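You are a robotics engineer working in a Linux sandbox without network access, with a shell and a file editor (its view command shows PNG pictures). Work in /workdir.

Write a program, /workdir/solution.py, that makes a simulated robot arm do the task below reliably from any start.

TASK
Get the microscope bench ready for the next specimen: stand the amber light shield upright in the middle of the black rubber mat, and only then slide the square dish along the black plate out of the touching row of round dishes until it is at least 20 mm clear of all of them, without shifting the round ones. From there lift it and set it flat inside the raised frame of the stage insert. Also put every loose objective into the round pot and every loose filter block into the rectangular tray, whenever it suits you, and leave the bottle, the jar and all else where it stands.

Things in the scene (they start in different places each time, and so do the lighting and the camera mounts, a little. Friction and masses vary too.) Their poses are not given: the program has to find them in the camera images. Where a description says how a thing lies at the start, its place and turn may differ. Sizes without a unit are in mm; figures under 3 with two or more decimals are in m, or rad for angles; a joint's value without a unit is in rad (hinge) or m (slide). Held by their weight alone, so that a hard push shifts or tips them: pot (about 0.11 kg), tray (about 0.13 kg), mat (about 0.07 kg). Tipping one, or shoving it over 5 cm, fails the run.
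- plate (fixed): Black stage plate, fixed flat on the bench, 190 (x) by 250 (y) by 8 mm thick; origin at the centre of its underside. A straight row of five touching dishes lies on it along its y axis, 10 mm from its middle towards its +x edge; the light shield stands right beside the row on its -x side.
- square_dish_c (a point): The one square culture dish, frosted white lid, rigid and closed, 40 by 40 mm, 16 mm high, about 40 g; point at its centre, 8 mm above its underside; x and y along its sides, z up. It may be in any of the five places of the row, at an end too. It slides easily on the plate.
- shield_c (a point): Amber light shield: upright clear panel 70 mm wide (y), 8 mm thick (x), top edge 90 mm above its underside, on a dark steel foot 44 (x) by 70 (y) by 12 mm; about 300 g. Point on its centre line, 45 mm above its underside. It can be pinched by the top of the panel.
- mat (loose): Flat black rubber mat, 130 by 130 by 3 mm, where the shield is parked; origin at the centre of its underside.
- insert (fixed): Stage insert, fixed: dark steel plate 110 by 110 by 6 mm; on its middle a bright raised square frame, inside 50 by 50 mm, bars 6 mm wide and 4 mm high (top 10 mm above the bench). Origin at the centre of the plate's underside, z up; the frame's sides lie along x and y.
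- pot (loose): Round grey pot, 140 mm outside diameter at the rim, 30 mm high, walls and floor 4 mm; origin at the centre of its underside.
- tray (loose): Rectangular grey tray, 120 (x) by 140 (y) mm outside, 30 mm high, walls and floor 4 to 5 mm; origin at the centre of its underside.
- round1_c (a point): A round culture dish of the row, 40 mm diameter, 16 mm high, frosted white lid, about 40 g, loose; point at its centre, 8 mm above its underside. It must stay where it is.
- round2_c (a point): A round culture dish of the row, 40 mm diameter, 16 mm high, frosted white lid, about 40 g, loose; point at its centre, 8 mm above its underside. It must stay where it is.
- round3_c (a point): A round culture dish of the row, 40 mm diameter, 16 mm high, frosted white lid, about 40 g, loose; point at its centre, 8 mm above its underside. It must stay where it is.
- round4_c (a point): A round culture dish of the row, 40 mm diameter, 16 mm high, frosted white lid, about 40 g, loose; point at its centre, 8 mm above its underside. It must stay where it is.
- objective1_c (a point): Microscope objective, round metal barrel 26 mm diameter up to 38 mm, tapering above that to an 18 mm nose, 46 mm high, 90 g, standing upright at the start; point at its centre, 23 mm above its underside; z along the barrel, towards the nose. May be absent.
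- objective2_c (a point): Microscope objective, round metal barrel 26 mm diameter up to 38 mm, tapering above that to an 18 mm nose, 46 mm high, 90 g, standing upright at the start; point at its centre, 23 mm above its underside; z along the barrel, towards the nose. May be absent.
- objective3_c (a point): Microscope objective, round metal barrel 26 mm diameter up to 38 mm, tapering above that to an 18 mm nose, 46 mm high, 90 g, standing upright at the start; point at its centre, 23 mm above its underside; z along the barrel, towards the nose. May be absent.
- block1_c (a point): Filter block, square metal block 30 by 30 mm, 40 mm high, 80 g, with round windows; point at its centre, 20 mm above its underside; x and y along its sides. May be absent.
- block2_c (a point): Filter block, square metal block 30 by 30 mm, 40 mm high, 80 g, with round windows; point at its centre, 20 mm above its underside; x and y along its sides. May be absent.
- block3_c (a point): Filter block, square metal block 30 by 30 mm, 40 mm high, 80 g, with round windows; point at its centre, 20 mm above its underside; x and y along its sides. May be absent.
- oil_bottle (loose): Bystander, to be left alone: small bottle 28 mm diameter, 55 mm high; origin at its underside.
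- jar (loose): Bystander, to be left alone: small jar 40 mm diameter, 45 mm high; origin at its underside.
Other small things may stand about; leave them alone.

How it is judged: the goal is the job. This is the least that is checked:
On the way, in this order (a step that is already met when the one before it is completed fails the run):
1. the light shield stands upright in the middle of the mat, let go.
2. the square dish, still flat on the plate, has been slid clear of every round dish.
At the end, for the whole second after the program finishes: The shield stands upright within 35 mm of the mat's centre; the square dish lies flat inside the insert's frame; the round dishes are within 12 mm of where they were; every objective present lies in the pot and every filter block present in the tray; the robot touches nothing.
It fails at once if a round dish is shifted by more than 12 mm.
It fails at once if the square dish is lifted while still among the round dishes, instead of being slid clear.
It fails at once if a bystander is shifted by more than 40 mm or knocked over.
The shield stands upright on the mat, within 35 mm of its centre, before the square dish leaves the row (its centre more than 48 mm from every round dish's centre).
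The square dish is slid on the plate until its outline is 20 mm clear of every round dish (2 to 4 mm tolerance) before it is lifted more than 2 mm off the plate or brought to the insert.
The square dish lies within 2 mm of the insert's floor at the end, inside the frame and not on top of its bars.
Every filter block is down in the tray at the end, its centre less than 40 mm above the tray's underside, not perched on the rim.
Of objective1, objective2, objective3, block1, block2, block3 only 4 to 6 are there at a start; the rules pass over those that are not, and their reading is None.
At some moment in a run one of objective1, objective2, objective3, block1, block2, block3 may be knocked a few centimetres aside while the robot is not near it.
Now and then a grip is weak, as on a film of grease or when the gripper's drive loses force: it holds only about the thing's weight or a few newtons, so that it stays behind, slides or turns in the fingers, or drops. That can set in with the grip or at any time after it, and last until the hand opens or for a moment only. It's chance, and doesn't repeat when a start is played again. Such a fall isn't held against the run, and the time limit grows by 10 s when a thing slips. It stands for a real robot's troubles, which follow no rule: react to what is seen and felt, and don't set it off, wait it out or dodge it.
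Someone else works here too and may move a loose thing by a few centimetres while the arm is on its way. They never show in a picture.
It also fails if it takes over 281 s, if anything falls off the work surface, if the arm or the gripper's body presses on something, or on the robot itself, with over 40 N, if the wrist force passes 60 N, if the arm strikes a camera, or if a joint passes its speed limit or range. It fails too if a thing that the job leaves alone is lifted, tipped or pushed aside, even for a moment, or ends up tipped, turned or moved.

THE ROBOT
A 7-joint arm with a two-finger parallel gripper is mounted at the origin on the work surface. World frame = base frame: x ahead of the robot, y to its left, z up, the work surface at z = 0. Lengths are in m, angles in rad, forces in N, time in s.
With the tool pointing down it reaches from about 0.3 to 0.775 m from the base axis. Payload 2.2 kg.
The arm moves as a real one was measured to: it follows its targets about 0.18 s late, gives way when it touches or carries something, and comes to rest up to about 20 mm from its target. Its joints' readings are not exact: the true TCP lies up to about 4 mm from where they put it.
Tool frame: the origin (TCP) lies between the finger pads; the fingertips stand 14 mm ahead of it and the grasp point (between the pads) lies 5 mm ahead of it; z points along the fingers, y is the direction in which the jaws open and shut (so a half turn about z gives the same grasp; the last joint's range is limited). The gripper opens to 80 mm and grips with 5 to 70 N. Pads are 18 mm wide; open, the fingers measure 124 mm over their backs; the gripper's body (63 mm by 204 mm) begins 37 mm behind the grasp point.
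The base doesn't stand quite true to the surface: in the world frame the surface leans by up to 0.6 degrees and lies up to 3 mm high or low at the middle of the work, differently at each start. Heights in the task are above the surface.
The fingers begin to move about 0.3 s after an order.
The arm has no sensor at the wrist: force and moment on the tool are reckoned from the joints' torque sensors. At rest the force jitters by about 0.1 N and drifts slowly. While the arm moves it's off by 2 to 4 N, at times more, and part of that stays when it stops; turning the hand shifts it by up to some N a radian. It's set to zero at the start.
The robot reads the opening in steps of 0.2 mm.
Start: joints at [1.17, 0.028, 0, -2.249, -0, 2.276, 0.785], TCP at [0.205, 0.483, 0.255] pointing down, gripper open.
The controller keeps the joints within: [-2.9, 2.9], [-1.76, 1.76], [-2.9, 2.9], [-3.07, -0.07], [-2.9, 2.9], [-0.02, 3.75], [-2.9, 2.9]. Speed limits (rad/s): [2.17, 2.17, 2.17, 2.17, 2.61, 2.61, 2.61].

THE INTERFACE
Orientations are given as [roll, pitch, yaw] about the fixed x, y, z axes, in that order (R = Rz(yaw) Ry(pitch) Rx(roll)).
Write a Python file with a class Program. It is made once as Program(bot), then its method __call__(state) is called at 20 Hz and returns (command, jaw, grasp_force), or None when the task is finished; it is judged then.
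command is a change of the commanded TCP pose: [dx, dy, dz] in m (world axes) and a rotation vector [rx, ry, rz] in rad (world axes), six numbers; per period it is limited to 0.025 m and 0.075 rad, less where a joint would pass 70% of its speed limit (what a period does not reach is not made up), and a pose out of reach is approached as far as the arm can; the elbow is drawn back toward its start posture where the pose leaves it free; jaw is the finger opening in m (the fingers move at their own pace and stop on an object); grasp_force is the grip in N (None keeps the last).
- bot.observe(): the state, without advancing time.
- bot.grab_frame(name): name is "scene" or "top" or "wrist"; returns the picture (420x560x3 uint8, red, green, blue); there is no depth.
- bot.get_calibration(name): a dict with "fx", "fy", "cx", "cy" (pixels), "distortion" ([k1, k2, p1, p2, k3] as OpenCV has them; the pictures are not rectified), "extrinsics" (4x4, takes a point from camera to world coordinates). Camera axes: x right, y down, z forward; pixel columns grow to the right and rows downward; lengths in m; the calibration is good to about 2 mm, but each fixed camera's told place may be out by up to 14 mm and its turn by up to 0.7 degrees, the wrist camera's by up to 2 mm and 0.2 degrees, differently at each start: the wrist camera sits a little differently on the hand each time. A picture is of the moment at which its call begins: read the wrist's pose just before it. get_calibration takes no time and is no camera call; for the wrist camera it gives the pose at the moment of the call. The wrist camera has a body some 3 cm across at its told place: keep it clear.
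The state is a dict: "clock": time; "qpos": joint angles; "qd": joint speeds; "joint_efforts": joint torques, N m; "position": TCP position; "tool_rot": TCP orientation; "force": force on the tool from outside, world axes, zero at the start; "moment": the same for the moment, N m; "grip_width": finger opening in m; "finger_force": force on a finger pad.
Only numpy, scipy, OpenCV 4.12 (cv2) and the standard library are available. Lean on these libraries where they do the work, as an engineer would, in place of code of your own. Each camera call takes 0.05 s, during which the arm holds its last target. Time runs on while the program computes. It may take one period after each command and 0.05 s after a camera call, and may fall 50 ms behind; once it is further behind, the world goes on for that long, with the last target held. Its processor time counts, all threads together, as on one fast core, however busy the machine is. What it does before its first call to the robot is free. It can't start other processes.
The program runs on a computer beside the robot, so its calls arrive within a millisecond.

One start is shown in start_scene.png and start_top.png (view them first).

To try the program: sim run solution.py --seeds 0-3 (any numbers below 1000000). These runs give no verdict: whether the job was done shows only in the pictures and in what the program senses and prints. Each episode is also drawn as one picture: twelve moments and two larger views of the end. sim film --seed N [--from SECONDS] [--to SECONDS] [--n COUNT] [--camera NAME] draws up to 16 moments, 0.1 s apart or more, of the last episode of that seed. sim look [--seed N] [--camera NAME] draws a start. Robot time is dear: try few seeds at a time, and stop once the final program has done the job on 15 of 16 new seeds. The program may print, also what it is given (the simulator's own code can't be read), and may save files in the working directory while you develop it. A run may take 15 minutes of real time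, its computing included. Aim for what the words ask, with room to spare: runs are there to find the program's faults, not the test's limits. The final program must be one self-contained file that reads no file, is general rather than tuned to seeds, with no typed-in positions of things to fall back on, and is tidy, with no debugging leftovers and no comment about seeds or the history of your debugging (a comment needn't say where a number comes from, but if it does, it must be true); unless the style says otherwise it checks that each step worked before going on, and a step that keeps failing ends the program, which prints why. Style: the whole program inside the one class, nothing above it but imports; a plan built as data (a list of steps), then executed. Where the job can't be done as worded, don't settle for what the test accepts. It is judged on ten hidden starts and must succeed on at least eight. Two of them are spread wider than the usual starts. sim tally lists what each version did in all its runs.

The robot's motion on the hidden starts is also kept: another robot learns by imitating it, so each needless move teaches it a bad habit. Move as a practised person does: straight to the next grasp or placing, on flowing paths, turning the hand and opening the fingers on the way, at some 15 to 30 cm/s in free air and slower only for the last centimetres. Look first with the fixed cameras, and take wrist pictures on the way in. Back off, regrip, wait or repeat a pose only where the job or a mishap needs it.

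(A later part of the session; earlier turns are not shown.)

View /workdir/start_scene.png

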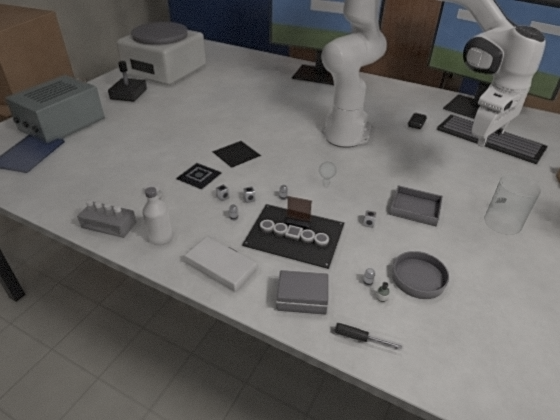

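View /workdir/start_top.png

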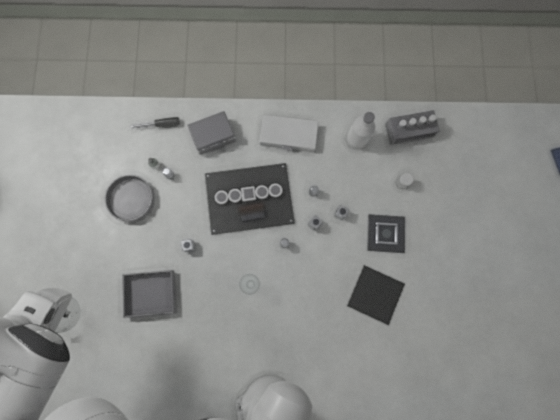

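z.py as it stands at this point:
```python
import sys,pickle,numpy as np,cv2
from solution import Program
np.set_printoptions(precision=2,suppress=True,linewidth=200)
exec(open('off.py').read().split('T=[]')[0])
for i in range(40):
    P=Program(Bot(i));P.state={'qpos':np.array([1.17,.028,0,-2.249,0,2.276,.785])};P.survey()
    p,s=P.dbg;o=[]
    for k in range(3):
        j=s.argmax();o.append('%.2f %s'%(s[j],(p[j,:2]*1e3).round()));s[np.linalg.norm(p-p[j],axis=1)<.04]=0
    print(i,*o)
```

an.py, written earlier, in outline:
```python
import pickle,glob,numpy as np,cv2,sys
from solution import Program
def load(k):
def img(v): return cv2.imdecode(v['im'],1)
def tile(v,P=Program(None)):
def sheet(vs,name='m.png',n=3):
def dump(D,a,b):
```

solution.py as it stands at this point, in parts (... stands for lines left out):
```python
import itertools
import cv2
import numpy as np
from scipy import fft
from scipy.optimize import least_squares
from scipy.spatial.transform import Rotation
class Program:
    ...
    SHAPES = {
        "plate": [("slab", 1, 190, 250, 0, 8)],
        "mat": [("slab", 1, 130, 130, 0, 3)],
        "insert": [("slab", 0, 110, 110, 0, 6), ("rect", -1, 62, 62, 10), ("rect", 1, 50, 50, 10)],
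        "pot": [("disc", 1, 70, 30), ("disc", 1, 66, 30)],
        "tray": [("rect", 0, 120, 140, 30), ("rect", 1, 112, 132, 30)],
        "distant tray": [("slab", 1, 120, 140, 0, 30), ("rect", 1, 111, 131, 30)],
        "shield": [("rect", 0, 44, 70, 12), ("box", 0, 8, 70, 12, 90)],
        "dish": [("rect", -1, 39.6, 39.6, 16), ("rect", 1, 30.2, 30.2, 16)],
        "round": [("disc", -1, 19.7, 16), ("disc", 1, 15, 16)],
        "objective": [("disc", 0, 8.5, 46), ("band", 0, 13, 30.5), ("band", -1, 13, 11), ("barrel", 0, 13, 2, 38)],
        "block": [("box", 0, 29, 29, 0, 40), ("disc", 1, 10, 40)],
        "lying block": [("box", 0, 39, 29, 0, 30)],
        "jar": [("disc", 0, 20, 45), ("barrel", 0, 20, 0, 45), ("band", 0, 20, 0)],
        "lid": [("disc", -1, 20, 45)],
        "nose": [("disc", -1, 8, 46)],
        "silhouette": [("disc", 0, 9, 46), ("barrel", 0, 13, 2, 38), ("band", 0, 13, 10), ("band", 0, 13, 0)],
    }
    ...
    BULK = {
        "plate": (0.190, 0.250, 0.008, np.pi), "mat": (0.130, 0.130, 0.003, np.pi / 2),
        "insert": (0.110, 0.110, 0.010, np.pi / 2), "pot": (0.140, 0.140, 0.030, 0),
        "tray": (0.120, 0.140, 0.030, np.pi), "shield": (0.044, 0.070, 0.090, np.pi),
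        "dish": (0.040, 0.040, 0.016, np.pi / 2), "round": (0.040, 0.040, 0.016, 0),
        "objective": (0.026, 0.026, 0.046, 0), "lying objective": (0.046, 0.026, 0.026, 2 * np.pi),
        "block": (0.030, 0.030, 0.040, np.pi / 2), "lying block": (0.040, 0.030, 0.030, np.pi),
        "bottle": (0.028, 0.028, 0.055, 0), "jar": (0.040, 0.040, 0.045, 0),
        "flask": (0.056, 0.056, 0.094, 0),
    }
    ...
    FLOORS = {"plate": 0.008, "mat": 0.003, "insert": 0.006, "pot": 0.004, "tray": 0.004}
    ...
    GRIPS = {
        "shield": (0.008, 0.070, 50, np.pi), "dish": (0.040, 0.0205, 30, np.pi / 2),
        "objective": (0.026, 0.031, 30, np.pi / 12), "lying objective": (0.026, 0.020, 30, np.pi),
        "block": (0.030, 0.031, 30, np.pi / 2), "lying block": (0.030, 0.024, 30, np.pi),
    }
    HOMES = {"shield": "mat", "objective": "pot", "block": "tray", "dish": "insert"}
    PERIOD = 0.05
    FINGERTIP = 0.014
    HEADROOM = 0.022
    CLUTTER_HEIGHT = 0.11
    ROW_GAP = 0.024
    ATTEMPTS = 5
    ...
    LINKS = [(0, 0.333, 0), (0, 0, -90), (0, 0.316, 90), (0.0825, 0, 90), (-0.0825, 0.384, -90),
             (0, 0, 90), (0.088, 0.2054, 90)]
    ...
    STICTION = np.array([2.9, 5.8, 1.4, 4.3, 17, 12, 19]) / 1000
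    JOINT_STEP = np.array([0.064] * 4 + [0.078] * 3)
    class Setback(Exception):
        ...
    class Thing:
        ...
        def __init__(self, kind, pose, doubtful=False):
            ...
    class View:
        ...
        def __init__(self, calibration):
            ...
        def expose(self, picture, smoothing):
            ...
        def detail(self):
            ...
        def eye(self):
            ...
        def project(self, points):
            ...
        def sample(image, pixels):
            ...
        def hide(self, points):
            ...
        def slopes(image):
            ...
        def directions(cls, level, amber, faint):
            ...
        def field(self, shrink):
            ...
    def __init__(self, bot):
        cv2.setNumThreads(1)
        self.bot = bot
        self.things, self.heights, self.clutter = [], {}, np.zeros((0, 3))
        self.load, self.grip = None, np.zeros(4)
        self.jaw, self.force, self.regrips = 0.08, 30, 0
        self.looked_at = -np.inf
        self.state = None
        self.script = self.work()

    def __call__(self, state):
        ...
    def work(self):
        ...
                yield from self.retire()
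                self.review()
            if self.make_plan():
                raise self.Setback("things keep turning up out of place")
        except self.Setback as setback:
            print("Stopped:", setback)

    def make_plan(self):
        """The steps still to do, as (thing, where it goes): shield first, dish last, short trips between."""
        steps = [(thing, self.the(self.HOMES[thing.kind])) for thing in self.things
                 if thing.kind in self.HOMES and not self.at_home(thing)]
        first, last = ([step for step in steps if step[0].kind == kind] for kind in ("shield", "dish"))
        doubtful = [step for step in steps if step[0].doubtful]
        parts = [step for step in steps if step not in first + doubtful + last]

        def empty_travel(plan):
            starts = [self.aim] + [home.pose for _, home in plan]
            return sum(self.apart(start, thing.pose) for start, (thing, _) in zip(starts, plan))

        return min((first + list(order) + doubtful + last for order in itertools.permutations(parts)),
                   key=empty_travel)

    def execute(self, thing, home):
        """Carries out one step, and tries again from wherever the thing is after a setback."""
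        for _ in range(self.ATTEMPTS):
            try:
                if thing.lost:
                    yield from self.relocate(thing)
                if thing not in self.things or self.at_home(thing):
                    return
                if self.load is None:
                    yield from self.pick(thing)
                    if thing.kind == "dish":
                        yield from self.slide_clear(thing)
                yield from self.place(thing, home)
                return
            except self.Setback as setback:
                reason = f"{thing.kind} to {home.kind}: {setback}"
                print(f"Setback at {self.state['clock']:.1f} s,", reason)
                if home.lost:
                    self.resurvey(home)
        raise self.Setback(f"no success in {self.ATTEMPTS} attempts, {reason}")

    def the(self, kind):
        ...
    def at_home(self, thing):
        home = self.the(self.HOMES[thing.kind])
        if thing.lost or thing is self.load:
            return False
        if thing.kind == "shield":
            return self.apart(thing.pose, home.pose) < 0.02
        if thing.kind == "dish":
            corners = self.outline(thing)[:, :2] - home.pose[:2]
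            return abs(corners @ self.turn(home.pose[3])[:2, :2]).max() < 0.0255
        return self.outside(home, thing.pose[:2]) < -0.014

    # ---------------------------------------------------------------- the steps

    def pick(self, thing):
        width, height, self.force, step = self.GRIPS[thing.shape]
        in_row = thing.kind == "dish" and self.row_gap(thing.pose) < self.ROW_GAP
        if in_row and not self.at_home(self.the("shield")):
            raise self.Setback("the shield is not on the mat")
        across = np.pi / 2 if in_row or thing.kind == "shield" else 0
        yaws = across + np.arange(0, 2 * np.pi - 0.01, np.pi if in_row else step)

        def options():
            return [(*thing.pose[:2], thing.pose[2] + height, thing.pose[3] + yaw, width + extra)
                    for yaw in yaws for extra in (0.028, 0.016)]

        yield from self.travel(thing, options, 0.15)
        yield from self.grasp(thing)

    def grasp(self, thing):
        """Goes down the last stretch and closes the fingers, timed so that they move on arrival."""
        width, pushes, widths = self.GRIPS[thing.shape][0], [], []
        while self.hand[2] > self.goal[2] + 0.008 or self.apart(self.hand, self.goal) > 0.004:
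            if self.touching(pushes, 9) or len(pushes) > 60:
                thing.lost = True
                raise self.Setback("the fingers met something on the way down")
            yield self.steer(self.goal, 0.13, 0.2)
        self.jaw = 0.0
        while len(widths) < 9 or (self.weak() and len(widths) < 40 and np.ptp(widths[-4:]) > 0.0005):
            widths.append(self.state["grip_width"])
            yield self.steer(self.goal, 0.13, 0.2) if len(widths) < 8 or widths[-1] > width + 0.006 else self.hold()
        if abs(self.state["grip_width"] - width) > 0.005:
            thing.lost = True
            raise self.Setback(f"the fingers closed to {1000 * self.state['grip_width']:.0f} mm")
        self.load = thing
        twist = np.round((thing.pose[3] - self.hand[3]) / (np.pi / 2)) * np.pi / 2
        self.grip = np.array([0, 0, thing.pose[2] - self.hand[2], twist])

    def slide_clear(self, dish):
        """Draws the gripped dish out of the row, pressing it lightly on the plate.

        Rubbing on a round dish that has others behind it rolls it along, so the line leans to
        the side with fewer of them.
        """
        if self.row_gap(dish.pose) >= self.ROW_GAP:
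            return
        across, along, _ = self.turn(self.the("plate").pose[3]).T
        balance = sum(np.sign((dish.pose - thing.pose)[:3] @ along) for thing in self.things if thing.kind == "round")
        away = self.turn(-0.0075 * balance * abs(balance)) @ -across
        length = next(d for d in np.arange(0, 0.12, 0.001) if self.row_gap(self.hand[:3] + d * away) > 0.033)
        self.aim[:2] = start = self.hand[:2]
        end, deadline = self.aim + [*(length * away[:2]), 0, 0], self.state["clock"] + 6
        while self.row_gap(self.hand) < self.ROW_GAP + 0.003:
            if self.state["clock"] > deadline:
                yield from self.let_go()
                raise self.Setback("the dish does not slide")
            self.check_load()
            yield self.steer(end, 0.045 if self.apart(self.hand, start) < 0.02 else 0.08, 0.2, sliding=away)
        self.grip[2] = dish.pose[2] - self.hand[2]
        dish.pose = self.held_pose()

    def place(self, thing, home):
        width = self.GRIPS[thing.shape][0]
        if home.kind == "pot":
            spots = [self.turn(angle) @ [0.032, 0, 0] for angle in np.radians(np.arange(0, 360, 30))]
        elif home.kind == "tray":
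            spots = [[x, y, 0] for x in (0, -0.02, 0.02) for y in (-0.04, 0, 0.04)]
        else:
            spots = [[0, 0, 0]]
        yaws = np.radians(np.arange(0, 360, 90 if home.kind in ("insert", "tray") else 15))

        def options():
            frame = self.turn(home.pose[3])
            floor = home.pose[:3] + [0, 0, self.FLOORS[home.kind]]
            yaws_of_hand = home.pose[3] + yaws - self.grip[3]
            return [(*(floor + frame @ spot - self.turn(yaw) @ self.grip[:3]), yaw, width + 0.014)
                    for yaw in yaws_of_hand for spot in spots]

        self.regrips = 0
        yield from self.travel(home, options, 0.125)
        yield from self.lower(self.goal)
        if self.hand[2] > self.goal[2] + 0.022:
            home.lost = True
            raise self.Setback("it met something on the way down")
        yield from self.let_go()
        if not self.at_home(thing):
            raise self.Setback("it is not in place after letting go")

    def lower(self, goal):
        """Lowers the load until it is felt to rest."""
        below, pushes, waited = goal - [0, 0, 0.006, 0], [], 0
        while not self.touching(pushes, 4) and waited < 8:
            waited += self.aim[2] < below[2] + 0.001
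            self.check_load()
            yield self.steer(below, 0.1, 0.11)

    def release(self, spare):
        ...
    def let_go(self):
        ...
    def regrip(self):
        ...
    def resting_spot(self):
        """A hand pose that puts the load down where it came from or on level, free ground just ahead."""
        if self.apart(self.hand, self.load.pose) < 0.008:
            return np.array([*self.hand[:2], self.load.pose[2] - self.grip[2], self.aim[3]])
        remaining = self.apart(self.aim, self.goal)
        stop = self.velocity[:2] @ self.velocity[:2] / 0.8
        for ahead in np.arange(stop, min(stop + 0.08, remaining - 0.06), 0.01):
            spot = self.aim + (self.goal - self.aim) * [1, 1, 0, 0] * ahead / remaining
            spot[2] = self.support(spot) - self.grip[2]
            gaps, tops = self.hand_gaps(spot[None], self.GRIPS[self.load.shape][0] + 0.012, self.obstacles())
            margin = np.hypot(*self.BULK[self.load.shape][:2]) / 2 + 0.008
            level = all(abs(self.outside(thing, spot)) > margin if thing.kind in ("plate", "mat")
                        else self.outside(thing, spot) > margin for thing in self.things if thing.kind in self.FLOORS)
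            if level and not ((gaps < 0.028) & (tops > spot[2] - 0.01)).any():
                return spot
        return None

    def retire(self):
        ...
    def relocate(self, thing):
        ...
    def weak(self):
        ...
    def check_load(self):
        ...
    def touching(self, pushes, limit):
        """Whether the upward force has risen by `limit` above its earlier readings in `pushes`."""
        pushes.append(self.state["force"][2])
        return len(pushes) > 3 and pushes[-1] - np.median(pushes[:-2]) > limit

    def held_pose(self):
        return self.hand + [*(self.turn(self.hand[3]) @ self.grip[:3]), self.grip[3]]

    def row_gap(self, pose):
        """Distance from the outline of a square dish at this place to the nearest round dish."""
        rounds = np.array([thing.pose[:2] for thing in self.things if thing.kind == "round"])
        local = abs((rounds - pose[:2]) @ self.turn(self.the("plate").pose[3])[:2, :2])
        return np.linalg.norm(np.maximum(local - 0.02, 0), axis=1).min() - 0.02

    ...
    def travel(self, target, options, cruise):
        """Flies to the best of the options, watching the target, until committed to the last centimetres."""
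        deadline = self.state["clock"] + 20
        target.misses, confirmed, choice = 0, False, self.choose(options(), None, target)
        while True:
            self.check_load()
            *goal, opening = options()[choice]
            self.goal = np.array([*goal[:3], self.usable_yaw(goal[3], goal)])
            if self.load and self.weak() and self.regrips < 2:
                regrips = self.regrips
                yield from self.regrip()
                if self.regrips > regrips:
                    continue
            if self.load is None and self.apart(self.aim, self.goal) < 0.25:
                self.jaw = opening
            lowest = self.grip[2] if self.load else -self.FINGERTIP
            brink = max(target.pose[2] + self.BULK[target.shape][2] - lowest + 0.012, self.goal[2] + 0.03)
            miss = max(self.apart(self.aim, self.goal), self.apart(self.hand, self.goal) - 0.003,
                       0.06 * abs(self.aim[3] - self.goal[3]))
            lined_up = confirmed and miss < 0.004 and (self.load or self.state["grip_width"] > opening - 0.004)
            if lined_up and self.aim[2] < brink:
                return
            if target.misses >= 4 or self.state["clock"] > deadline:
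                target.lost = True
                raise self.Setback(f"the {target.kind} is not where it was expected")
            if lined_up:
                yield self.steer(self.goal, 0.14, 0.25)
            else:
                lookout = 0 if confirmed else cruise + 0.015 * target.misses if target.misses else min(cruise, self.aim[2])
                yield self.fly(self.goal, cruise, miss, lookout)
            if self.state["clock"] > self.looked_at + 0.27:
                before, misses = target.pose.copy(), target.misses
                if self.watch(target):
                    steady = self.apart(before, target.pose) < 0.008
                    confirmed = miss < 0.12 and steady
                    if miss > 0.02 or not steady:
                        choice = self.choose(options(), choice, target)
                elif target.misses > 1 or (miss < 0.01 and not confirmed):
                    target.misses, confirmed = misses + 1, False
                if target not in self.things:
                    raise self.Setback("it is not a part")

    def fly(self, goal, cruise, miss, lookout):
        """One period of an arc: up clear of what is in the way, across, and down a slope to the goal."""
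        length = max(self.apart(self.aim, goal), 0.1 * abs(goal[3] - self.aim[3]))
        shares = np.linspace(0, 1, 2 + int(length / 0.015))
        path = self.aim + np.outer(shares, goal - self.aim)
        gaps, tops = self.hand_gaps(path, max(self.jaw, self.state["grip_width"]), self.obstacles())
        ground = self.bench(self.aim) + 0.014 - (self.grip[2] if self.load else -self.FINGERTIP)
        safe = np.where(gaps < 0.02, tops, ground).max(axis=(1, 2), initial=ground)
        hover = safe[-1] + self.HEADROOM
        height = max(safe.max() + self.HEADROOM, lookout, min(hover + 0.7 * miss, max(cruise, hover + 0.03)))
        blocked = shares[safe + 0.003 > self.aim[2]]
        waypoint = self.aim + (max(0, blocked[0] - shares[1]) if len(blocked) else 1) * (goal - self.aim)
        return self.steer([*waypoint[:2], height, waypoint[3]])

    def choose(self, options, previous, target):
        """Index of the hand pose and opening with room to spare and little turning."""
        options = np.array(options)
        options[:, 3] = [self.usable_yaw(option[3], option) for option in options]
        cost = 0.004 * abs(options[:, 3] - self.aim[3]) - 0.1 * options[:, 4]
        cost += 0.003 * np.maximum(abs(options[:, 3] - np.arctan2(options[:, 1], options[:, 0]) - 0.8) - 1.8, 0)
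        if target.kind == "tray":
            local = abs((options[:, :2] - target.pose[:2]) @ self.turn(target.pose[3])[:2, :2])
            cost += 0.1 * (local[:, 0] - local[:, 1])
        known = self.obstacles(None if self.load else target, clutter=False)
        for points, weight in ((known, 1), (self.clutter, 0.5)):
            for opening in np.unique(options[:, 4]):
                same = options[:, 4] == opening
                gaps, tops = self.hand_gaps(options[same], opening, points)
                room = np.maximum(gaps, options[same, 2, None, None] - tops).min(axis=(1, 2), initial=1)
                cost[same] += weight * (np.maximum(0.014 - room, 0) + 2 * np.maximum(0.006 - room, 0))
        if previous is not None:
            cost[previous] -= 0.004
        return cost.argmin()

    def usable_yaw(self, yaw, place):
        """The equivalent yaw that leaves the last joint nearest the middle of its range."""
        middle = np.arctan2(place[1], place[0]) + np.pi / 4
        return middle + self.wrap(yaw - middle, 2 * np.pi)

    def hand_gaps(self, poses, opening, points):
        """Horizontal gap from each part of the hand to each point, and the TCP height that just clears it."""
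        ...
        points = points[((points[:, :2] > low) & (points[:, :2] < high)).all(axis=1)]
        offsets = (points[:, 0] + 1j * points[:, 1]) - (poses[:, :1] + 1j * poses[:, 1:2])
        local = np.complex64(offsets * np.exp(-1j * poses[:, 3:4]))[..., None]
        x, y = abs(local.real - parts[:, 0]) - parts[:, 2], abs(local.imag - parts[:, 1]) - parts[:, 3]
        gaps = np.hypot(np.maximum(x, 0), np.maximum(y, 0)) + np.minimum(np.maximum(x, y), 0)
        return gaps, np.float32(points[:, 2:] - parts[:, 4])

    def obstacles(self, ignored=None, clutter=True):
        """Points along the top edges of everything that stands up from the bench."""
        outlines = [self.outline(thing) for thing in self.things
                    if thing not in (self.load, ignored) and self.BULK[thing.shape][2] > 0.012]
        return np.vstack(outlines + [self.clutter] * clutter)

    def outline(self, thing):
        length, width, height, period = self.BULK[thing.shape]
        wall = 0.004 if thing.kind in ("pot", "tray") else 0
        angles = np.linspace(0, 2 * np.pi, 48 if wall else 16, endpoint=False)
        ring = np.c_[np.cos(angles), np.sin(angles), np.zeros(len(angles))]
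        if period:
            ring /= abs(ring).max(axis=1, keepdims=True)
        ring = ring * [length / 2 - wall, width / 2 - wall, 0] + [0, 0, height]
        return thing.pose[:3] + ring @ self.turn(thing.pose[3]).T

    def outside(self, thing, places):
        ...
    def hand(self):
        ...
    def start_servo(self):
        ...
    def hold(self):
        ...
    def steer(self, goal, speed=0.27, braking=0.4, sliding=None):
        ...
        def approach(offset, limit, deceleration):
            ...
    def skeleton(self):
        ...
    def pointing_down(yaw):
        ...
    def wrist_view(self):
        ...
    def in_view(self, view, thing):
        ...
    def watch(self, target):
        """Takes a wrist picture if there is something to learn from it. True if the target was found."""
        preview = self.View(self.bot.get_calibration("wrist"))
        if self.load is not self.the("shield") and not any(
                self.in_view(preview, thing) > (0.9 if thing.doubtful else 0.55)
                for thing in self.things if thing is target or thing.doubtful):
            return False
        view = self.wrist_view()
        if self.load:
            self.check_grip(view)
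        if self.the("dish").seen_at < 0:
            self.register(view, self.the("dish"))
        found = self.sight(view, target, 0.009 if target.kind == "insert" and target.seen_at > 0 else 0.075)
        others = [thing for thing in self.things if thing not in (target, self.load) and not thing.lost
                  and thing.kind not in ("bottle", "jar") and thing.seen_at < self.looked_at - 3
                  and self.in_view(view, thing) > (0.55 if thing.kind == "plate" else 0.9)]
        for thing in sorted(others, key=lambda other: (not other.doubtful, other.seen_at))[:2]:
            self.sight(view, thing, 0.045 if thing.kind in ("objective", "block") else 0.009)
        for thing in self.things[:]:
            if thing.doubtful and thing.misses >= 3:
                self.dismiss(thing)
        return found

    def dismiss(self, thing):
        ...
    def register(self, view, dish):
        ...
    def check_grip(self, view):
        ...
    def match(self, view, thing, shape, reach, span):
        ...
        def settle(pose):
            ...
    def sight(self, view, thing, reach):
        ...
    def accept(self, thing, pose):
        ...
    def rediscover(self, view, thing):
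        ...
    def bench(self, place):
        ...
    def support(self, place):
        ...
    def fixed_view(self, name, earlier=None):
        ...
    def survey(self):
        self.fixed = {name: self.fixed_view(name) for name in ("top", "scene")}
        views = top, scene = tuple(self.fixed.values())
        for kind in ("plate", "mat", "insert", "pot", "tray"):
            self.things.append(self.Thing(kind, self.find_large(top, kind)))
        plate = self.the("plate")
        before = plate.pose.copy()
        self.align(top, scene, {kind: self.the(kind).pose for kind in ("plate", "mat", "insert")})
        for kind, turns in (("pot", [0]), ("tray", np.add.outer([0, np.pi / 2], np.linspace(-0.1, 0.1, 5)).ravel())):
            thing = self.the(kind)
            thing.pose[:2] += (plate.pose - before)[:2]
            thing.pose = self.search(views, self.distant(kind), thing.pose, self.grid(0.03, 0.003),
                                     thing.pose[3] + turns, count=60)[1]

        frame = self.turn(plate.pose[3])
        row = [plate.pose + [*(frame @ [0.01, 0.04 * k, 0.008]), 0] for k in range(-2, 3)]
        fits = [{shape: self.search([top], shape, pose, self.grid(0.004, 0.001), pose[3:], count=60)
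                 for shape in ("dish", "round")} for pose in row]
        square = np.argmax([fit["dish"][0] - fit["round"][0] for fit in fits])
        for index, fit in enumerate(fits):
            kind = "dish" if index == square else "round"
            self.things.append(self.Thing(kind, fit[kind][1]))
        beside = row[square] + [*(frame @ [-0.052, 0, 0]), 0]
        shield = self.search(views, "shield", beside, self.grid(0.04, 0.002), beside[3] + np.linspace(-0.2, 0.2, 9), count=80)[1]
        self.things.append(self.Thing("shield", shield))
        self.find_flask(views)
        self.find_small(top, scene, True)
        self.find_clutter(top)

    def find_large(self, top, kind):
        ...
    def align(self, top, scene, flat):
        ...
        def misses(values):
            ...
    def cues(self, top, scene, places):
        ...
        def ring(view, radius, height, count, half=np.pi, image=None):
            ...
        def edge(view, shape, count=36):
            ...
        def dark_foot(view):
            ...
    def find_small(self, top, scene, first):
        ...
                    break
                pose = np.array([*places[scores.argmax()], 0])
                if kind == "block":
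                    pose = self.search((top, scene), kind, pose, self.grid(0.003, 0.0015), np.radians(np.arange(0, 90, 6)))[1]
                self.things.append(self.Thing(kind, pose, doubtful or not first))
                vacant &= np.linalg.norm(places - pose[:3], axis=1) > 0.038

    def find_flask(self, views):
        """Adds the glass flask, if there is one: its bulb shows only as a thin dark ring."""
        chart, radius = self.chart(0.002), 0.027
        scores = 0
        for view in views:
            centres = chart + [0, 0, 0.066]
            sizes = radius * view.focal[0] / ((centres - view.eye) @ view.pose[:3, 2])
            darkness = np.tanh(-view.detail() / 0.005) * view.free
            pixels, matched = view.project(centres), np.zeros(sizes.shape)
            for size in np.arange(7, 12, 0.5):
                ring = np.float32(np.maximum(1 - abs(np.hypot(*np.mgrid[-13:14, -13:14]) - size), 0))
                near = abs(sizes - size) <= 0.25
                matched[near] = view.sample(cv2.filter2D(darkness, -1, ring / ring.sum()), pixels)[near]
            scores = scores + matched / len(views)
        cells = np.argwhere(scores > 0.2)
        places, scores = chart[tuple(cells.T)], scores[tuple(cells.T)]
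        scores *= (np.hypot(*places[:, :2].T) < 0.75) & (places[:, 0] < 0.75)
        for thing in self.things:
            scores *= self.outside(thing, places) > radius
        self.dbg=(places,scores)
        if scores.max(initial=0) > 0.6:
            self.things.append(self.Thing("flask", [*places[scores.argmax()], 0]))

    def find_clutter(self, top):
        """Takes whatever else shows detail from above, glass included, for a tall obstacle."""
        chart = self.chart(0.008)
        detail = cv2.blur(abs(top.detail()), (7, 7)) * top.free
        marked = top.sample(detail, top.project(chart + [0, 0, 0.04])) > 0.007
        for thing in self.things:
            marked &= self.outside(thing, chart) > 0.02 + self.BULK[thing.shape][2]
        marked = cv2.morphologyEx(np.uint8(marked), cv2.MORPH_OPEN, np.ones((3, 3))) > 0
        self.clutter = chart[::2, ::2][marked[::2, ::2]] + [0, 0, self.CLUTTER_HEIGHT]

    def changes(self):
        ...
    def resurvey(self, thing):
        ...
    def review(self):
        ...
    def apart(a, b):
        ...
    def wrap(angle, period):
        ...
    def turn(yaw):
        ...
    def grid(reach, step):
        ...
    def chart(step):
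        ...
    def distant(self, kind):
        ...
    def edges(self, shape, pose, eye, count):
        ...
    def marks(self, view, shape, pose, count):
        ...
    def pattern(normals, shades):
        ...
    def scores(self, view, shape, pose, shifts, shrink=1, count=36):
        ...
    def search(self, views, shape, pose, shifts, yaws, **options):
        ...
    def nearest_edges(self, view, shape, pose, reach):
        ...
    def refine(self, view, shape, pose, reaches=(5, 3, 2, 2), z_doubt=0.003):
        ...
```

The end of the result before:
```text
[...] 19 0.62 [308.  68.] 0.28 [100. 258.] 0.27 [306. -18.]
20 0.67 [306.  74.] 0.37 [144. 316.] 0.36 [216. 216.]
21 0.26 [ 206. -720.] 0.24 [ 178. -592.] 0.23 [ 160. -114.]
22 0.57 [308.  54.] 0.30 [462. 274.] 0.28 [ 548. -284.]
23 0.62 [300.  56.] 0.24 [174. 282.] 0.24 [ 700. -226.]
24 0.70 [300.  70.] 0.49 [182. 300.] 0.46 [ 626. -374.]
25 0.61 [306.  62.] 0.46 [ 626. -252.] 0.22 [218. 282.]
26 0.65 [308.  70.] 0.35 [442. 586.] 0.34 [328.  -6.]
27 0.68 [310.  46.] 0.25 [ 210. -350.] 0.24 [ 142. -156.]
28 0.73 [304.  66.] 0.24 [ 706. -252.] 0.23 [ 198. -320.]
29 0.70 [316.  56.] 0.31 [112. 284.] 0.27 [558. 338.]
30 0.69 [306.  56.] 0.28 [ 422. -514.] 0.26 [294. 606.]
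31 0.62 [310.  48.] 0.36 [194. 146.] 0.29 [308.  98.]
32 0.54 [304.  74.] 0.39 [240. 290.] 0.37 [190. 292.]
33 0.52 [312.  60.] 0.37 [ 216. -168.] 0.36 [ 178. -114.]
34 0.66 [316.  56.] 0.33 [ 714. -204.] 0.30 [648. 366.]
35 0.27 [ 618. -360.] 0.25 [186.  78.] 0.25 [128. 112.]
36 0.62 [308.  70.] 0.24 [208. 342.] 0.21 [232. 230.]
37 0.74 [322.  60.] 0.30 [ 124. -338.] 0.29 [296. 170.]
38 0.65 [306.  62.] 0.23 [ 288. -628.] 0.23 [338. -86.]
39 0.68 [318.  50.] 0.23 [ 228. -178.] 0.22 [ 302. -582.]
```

```bash
cd /workdir && python3 - <<'E'
s=open('solution.py').read()
a=s.index('    def find_flask(self, views):');b=s.index('    def find_clutter')
s=s[:a]+'''    def find_flask(self, top):
        """Adds the glass flask, if there is one: its bulb shows only as a faint, thin dark ring."""
        step, height, radius = 0.002, 0.066, 0.027
        chart = self.chart(step)
        detail = top.sample(top.detail() * top.free, top.project(chart + [0, 0, height]))
        ring = np.float32(abs(step * np.hypot(*np.mgrid[-15:16, -15:16]) - radius) < 0.6 * step)
        scores = cv2.filter2D(np.tanh(-detail / 0.007), -1, ring / ring.sum())
        scores -= 60 * cv2.blur(np.maximum(abs(detail) - 0.03, 0), (35, 35))
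        scores *= (np.hypot(chart[..., 0], chart[..., 1]) > 0.25) & (chart[..., 0] < 0.75)
        cells = np.argwhere(scores > 0.2); self.dbg = chart[tuple(cells.T)], scores[tuple(cells.T)]
        if scores.max() > 0.45:
            self.things.append(self.Thing("flask", [*chart[np.unravel_index(scores.argmax(), scores.shape)], 0]))

'''+s[b:]
s=s.replace("self.find_flask(views)","self.find_flask(top)")
open('solution.py','w').write(s)
E
OMP_NUM_THREADS=1 python3 z.py
```

```text
0 0.69 [314.  62.] 0.46 [386. 728.] 0.45 [256. 308.]
1 0.97 [318.  58.] 0.40 [510. 766.] 0.36 [ 178. -206.]
2 0.92 [310.  60.] 0.59 [100. 238.] 0.40 [ 100. -766.]
3 0.97 [302.  58.] 0.77 [ 706. -298.] 0.65 [ 724. -262.]
4 0.42 [320.  -4.] 0.39 [612. 642.] 0.38 [442. 652.]
5 0.95 [312.  56.] 0.58 [230. 294.] 0.50 [354. 764.]
6 0.98 [318.  60.] 0.48 [496. 546.] 0.43 [260. -44.]
7 0.94 [298.  58.] 0.63 [ 666. -258.] 0.39 [344. 228.]
8 0.92 [320.  66.] 0.46 [206. 260.] 0.40 [222. 206.]
9 0.93 [316.  60.] 0.73 [320. 762.] 0.51 [ 598. -386.]
10 0.98 [316.  62.] 0.40 [ 610. -392.] 0.39 [434. 316.]
11 0.97 [306.  62.] 0.43 [256.  84.] 0.40 [280. 126.]
12 0.96 [302.  72.] 0.35 [ 458. -608.] 0.35 [ 588. -536.]
13 0.95 [310.  68.] 0.53 [ 642. -334.] 0.49 [184. 290.]
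14 0.92 [304.  74.] 0.32 [ 584. -568.] 0.29 [ 230. -166.]
15 0.97 [306.  62.] 0.62 [ 732. -206.] 0.59 [ 724. -166.]
16 0.97 [310.  74.] 0.33 [496. 680.] 0.30 [310. 122.]
17 0.97 [308.  62.] 0.46 [ 592. -400.] 0.42 [260. 316.]
18 0.56 [462. 566.] 0.44 [654. 620.] 0.41 [380. 586.]
19 0.97 [310.  68.] 0.37 [294. 440.] 0.35 [ 350. -326.]
20 0.94 [306.  74.] 0.50 [ 612. -352.] 0.43 [218. 214.]
21 0.70 [ 746. -292.] 0.36 [ 558. -352.] 0.33 [ 492. -752.]
22 0.95 [308.  54.] 0.57 [ 712. -304.] 0.40 [ 620. -410.]
23 0.97 [302.  56.] 0.53 [ 744. -240.] 0.44 [ 702. -226.]
24 0.94 [300.  68.] 0.51 [112. 272.] 0.47 [144. 298.]
25 0.98 [308.  62.] 0.70 [ 748. -188.] 0.36 [544. 766.]
26 0.99 [308.  70.] 0.42 [346. 578.] 0.41 [422. 524.]
27 0.96 [312.  46.] 0.38 [ 726. -206.] 0.33 [ 178. -634.]
28 0.98 [306.  66.] 0.47 [ 678. -226.] 0.39 [ 710. -256.]
29 0.95 [318.  58.] 0.38 [ 664. -358.] 0.37 [ 744. -300.]
30 0.95 [306.  56.] 0.39 [296. 104.] 0.30 [ 522. -574.]
31 0.95 [310.  48.] 0.49 [268.  80.] 0.45 [ 348. -226.]
32 0.92 [304.  74.] 0.68 [190. 294.] 0.49 [158. 338.]
33 0.98 [312.  62.] 0.49 [366. 394.] 0.43 [318. 114.]
34 0.97 [316.  58.] 0.71 [ 746. -244.] 0.68 [ 716. -204.]
35 0.40 [574. 766.] 0.39 [340. 652.] 0.37 [378. 632.]
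36 0.96 [310.  68.] 0.50 [ 746. -232.] 0.35 [670. 500.]
37 0.96 [322.  60.] 0.59 [336. 766.] 0.52 [ 654. -366.]
38 0.98 [306.  64.] 0.70 [ 686. -240.] 0.64 [ 726. -276.]
39 0.93 [318.  50.] 0.44 [ 610. -302.] 0.42 [ 746. -192.]
```

```bash
cd /workdir && python3 - <<'E'
s=open('solution.py').read()
def rep(a,b,n=1):
    global s
    assert s.count(a)==n,(s.count(a),a)
    s=s.replace(a,b)
rep('''        cells = np.argwhere(scores > 0.2); self.dbg = chart[tuple(cells.T)], scores[tuple(cells.T)]
        if scores.max() > 0.45:''','''        if scores.max() > 0.65:''')
rep("> 0.25) & (chart[..., 0] < 0.75)","> 0.25) & (chart[..., 0] < 0.72)")

a=s.index('    def make_plan(self):');b=s.index('    def execute(')
s=s[:a]+'''    def make_plan(self):
        """The steps still to do, as (thing, where it goes), in the order with the shortest trips.

        The dish is last, and the shield first but for the parts that it would hem in from the mat.
        """
        steps = [(thing, self.the(self.HOMES[thing.kind])) for thing in self.things
                 if thing.kind in self.HOMES and not self.at_home(thing)]
        shield, dish = ([step for step in steps if step[0].kind == kind] for kind in ("shield", "dish"))
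        parts = [step for step in steps if step not in shield + dish]
        early = [step for step in parts if shield and self.hemmed_in(step[0])]
        doubtful = [step for step in parts if step[0].doubtful and step not in early]
        others = [step for step in parts if step not in early + doubtful]

        def empty_travel(plan):
            starts = [self.aim] + [home.pose for _, home in plan]
            return sum(self.apart(start, thing.pose) for start, (thing, _) in zip(starts, plan))

        return min((early + shield + list(order) + doubtful + dish for order in itertools.permutations(others)),
                   key=empty_travel)

    def hemmed_in(self, part):
        """Whether the part is clearly harder to grasp with the shield on the mat than where it is now."""
        options, shield = np.array(self.grasps(part)), self.the("shield")
        parked = [self.outline(self.Thing("shield", self.the("mat").pose + [0, 0, 0, yaw])) for yaw in (0, np.pi / 2)]
        now, later = ((self.crowding(options, np.vstack([self.obstacles(part, shield), *panels])) + options[:, 5]).min()
                      for panels in ([self.outline(shield)], parked))
        return later > now + 0.004

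'''+s[b:]

a=s.index('    def pick(self, thing):');b=s.index('    def grasp(self')
s=s[:a]+'''    def pick(self, thing):
        if self.in_row(thing) and not self.at_home(self.the("shield")):
            raise self.Setback("the shield is not on the mat")
        self.force = self.GRIPS[thing.shape][2]
        yield from self.travel(thing, lambda: self.grasps(thing), 0.15)
        yield from self.grasp(thing)

    def grasps(self, thing):
        """Ways to grasp the thing, as (x, y, z, yaw, opening, drawback).

        A block may be taken askew where room is short; the closing fingers square it up.
        """
        width, height, _, step = self.GRIPS[thing.shape]
        if thing.kind == "shield" or self.in_row(thing):
            yaws = [np.pi / 2, -np.pi / 2]
        else:
            yaws = np.arange(0, 2 * np.pi - 0.01, step)
        ways = [(0, 0.028, 0), (0, 0.016, 0.0012)]
        if thing.shape == "block":
            ways += [(-0.3, 0.028, 0.012), (0.3, 0.028, 0.012)]
        return [(*thing.pose[:2], thing.pose[2] + height, thing.pose[3] + yaw + skew, width + spare, drawback)
                for yaw in yaws for skew, spare, drawback in ways]

'''+s[b:]

rep('''        if self.row_gap(dish.pose) >= self.ROW_GAP:
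            return
''','')
rep('''                    if thing.kind == "dish":
                        yield from self.slide_clear''','''                    if self.in_row(thing):
                        yield from self.slide_clear''')
rep('''    def row_gap(self, pose):''','''    def in_row(self, thing):
        return thing.kind == "dish" and self.row_gap(thing.pose) < self.ROW_GAP

    def row_gap(self, pose):''')

a=s.index('    def place(self, thing, home):');b=s.index('        self.regrips = 0\n        yield from self.travel(home')
s=s[:a]+'''    def place(self, thing, home):
        if home.kind == "pot":
            spots = [(self.turn(angle) @ [0.032, 0, 0], 0) for angle in np.radians(np.arange(0, 360, 30))]
        elif home.kind == "tray":
            spots = [([x, y, 0], 0.1 * (abs(x) - abs(y))) for x in (0, -0.02, 0.02) for y in (-0.04, 0, 0.04)]
        else:
            spots = [([0, 0, 0], 0)]
        yaws = np.radians(np.arange(0, 360, 90 if home.kind in ("insert", "tray") else 15))
        hindrances = [self.hindrance(home.pose + [0, 0, 0, yaw]) if thing.kind == "shield" else 0 for yaw in yaws]
        opening = self.GRIPS[thing.shape][0] + 0.014

        def options():
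            frame = self.turn(home.pose[3])
            floor = home.pose[:3] + [0, 0, self.FLOORS[home.kind]]
            return [(*(floor + frame @ spot - self.turn(yaw) @ self.grip[:3]), yaw, opening, drawback + hindrance)
                    for yaw, hindrance in zip(home.pose[3] + yaws - self.grip[3], hindrances)
                    for spot, drawback in spots]

'''+s[b:]
rep('''    def lower(self, goal):''','''    def hindrance(self, pose):
        """How far a shield parked in this pose reaches towards the places where the hand has yet to work."""
        plate, dish = self.the("plate"), self.the("dish")
        places = [thing.pose for thing in self.things
                  if thing.kind in ("insert", "tray") or (thing.kind == "block" and not self.at_home(thing))]
        places.append(dish.pose[:3] - 0.07 * self.turn(plate.pose[3])[:, 0])
        panel = self.outline(self.Thing("shield", pose))
        return 0.4 * sum(max(0, 0.125 - self.apart(panel.T, place).min()) for place in places)

    def lower(self, goal):''')
rep("            *goal, opening = options()[choice]\n","            *goal, opening, _ = options()[choice]\n")

a=s.index('    def choose(self');b=s.index('    def usable_yaw')
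s=s[:a]+'''    def choose(self, options, previous, target):
        """Index of the option with room to spare, little turning and the least drawback."""
        options = np.array(options)
        options[:, 3] = [self.usable_yaw(option[3], option) for option in options]
        wrist = options[:, 3] - np.arctan2(options[:, 1], options[:, 0]) - np.pi / 4
        cost = options[:, 5] + 0.004 * abs(options[:, 3] - self.aim[3]) + 0.003 * np.maximum(abs(wrist) - 1.8, 0)
        cost += self.crowding(options, self.obstacles(self.load or target))
        cost += 0.5 * self.crowding(options, self.clutter)
        if previous is not None:
            cost[previous] -= 0.004
        return cost.argmin()

    def crowding(self, options, points):
        """For each option, by how much the hand lacks comfortable room among the points."""
        room = np.ones(len(options))
        for opening in np.unique(options[:, 4]):
            same = options[:, 4] == opening
            gaps, tops = self.hand_gaps(options[same], opening, points)
            room[same] = np.maximum(gaps, options[same, 2, None, None] - tops).min(axis=(1, 2), initial=1)
        return np.maximum(0.016 - room, 0) + 2 * np.maximum(0.007 - room, 0)

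'''+s[b:]
rep('''    def obstacles(self, ignored=None, clutter=True):
        """Points along the top edges of everything that stands up from the bench."""
        outlines = [self.outline(thing) for thing in self.things
                    if thing not in (self.load, ignored) and self.BULK[thing.shape][2] > 0.012]
        return np.vstack(outlines + [self.clutter] * clutter)
''','''    def obstacles(self, *ignored):
        """Points along the top edges of the known things that stand up from the bench."""
        return np.vstack([self.outline(thing) for thing in self.things
                          if thing not in ignored and self.BULK[thing.shape][2] > 0.012])

    def surroundings(self):
        return np.vstack([self.obstacles(self.load), self.clutter])
''')
rep("+ 0.012, self.obstacles())","+ 0.012, self.surroundings())")
rep('''self.state["grip_width"]), self.obstacles())''','''self.state["grip_width"]), self.surroundings())''')
rep('''        wall = 0.004 if thing.kind in ("pot", "tray") else 0
''','''        length = 0.016 if thing.kind == "shield" else length
        wall = 0.004 if thing.kind in ("pot", "tray") else 0
''')
rep('''    def outline(self, thing):
''','''    def outline(self, thing):
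        """Points along the thing's top edge."""
''')
rep('''thing.kind not in ("bottle", "jar") and''','''thing.kind not in ("bottle", "jar", "flask") and''')
open('solution.py','w').write(s)
E
cat > z.py <<'E'
from an import *
P=Program(None)
for k in (0,1,2,12240,12241,12242,12247):
    D=load(k); g0=None
    print(k)
    for v in D['V']:
        if v['name']=='wrist' and v['load'] and v['load'][0] in('shield','dish'):
            sh=v['load'][0]
            st=v['st'];P.state=st;P.aim=np.r_[st['position'],st['tool_rot'][2]]
            class B:
                observe=staticmethod(lambda:st);get_calibration=staticmethod(lambda n:v['cal']);grab_frame=staticmethod(lambda n:img(v))
            P.bot=B;w=P.wrist_view()
            P.grip=np.array([0,0,-.0706 if sh=='shield' else -.021,np.round(v['load'][1][3]/(np.pi/2))*np.pi/2])
            o=[]
            for drop in ((-.005,0,.005,.01,.015) if sh=='shield' else (0,)):
                p,met,h=P.refine(w,sh,P.held_pose()-[0,0,drop,0],(9,5,2),1e-4)
                o.append('%.2f/%.2f %s'%(met,h,(np.r_[(p-P.hand)[:2]@P.turn(P.hand[3])[:2,:2]*1e3,np.degrees(p[3]-P.hand[3])])))
            print(' %.1f'%st['clock'],sh,*o)
            if sh=='shield' and k==12247: keep=v; pp=P.held_pose()
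            if sh=='dish' and k==12247: keep2=v; pp2=P.held_pose()
keep['fits']=[('shield',1,pp)];keep2['fits']=[('dish',1,pp2)]
cv2.imwrite('m.png',cv2.resize(np.hstack([tile(keep),tile(keep2)]),None,fx=1.7,fy=1.7))
E
python3 z.py | awk 'NR%2==1 || NF==1'
```

View /workdir/m.png

```text
0
 11.6 shield 0.60/0.22 [  2.6  -0.2 -89.6] 0.70/0.28 [  1.7   0.1 -90.5] 0.83/0.38 [  0.5  -0.4 -90.4] 0.71/0.26 [ -0.5  -0.2 -91.4] 0.65/0.32 [  0.4  -0.5 -90.4]
 12.2 shield 0.65/0.25 [  2.6  -0.4 -89.3] 0.89/0.40 [  1.6  -0.3 -90.1] 0.74/0.30 [  0.5  -0.8 -90.1] 0.80/0.33 [ -0.3  -0.4 -91.1] 0.60/0.27 [ -0.2  -0.2 -91.5]
 71.6 dish 0.47/0.21 [ -1.4  -0.5 -90.3]
 72.2 dish 0.47/0.21 [ -1.4  -0.5 -90.3]
1
 8.0 shield 0.51/0.21 [  0.8   1.5 -89.6] 0.69/0.28 [  1.9   2.1 -90.2] 0.59/0.27 [  1.5   2.  -90.2] 0.65/0.33 [  0.4   2.1 -90.8] 0.74/0.38 [ -0.6   1.4 -89.9]
 8.6 shield 0.66/0.25 [  0.7   1.  -88.9] 0.77/0.31 [  1.5   1.2 -88.9] 0.73/0.34 [  1.5   1.2 -88.9] 0.85/0.43 [  0.5   1.3 -89.6] 0.68/0.33 [ -0.5   0.9 -89.3]
 85.8 dish 0.16/0.06 [  1.4   1.1 -92. ]
 86.4 dish 0.50/0.12 [  2.2   1.3 -89.5]
2
 8.0 shield 0.68/0.24 [  0.4  -0.  -90.1] 0.90/0.39 [  0.2   0.  -90.3] 0.84/0.36 [ -0.8  -0.  -90.7] 0.80/0.36 [ -2.2  -0.4 -91. ] 0.76/0.28 [ -2.8  -0.4 -91.2]
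 67.3 dish 0.58/0.12 [  0.4   0.4 -88.2]
 67.9 dish 0.64/0.19 [  0.3   0.1 -89.8]
12240
 6.9 shield 0.70/0.26 [  2.1  -0.2 -89.9] 0.81/0.27 [  1.7   0.1 -90.5] 0.91/0.42 [  1.1  -0.1 -90.4] 0.76/0.35 [  0.   -0.2 -90.9] 0.75/0.24 [ -0.9  -0.5 -90.9]
 7.5 shield 0.55/0.20 [  2.3   0.3 -90.3] 0.81/0.28 [  2.1   0.1 -90.3] 0.82/0.35 [  1.3   0.2 -90.8] 0.81/0.39 [  0.3  -0.  -91. ] 0.84/0.34 [ -0.5  -0.2 -91.2]
 8.1 shield 0.57/0.21 [  2.2   0.2 -90.4] 0.69/0.27 [  1.7   0.2 -90.8] 0.87/0.40 [  1.2   0.  -90.6] 0.69/0.32 [  0.1  -0.2 -91. ] 0.83/0.33 [ -0.7  -0.3 -91.1]
 8.7 shield 0.60/0.22 [  2.3  -0.1 -89.9] 0.78/0.31 [  1.3  -0.  -90.6] 0.85/0.32 [  0.9   0.  -90.9] 0.72/0.32 [ -0.3  -0.4 -91.1] 0.84/0.33 [ -0.5  -0.7 -90.6]
 61.4 dish 0.33/0.15 [  1.    0.1 -90.2]
 62.0 dish 0.35/0.19 [  0.8   0.1 -90.1]
12241
 6.7 shield 0.61/0.23 [  2.7   0.3 -89.9] 0.72/0.28 [  2.    0.5 -90.5] 0.76/0.34 [  1.1   0.4 -91. ] 0.70/0.32 [  0.1   0.4 -91.8] 0.79/0.38 [ -0.9   0.1 -91.6]
 7.3 shield 0.54/0.21 [  2.7   0.8 -90.5] 0.64/0.25 [  1.9   0.5 -90.5] 0.75/0.35 [  1.1   0.6 -90.7] 0.61/0.28 [ -0.    0.5 -91.7] 0.74/0.33 [  1.5   0.3 -90.5]
 7.9 shield 0.55/0.20 [  2.9   0.5 -90.2] 0.79/0.33 [  2.2   0.7 -90.8] 0.75/0.33 [  1.1   0.4 -90.9] 0.59/0.28 [  0.1   0.5 -91.8] 0.70/0.34 [  0.4   0.2 -91.1]
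 60.6 dish 0.40/0.19 [  0.7   0.1 -90.1]
 61.2 dish 0.37/0.15 [  0.6   0.2 -89.5]
 61.9 dish 0.54/0.15 [  0.6   0.1 -89.5]
12242
 6.9 shield 0.56/0.22 [  1.2   0.8 -90.1] 0.86/0.38 [  0.    0.7 -90.5] 0.69/0.32 [ -1.2  -0.3 -89.7] 0.82/0.40 [ -2.2  -0.1 -90.2] 0.79/0.31 [ -2.1   0.4 -90.9]
 7.5 shield 0.45/0.17 [  3.    1.  -89.5] 0.58/0.23 [  1.9   1.  -90.1] 0.88/0.44 [  0.9   0.6 -90. ] 0.66/0.32 [ -0.1   0.  -89.5] 0.79/0.40 [ -1.2   0.4 -90.4]
 8.1 shield 0.52/0.21 [  2.6   1.3 -90.6] 0.60/0.26 [  1.9   1.2 -90.5] 0.85/0.42 [  0.9   0.8 -90.3] 0.54/0.24 [ -0.1   0.3 -89.8] 0.74/0.38 [ -1.1   0.7 -90.6]
 8.7 shield 0.55/0.20 [ -0.2   0.  -89.3] 0.52/0.22 [  1.    0.8 -90.3] 0.83/0.33 [ -0.1   0.6 -90.3] 0.76/0.32 [ -1.2  -0.2 -89.9] 0.74/0.31 [ -2.1   0.2 -90.6]
 9.3 shield 0.61/0.23 [  1.8   0.1 -88.9] 0.88/0.39 [  1.3   0.4 -89.6] 0.87/0.39 [  0.2   0.2 -89.8] 0.88/0.43 [ -0.9  -0.3 -89.5] 0.81/0.41 [ -0.6   0.  -89.8]
 57.7 dish 0.50/0.16 [  1.8   0.  -89.8]
 58.3 dish 0.48/0.09 [  1.8   0.8 -89.6]
12247
 6.1 shield 0.66/0.26 [  1.9   0.3 -90.4] 0.79/0.35 [  0.9  -0.5 -89.6] 0.81/0.35 [ -0.2  -0.3 -90.4] 0.74/0.36 [  0.   -0.9 -89.3] 0.70/0.33 [ -1.1  -0.9 -90.2]
 6.7 shield 0.68/0.26 [  1.6  -0.7 -88.8] 0.81/0.36 [  0.6  -0.7 -89.4] 0.83/0.36 [ -0.4  -0.5 -90.4] 0.79/0.28 [ -0.6  -0.1 -91.2] 0.65/0.26 [ -1.8  -0.  -92.2]
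 7.3 shield 0.64/0.24 [  1.3   0.9 -91.6] 0.69/0.29 [  1.2   0.7 -91.2] 0.65/0.28 [  0.1   0.5 -91.4] 0.65/0.29 [ -1.1   0.2 -91.9] 0.57/0.25 [ -1.8   0.5 -92.5]
 8.0 shield 0.67/0.25 [  1.6   0.5 -90.8] 0.82/0.35 [  1.1   0.5 -91.2] 0.81/0.31 [ -0.1  -0.1 -90.7] 0.69/0.31 [ -0.8   0.1 -91.5] 0.68/0.32 [ -1.9   0.2 -92.4]
 51.3 dish 0.56/0.28 [  0.7  -0.3 -90.1]
 51.9 dish 0.54/0.25 [  0.7  -0.3 -90.1]
```

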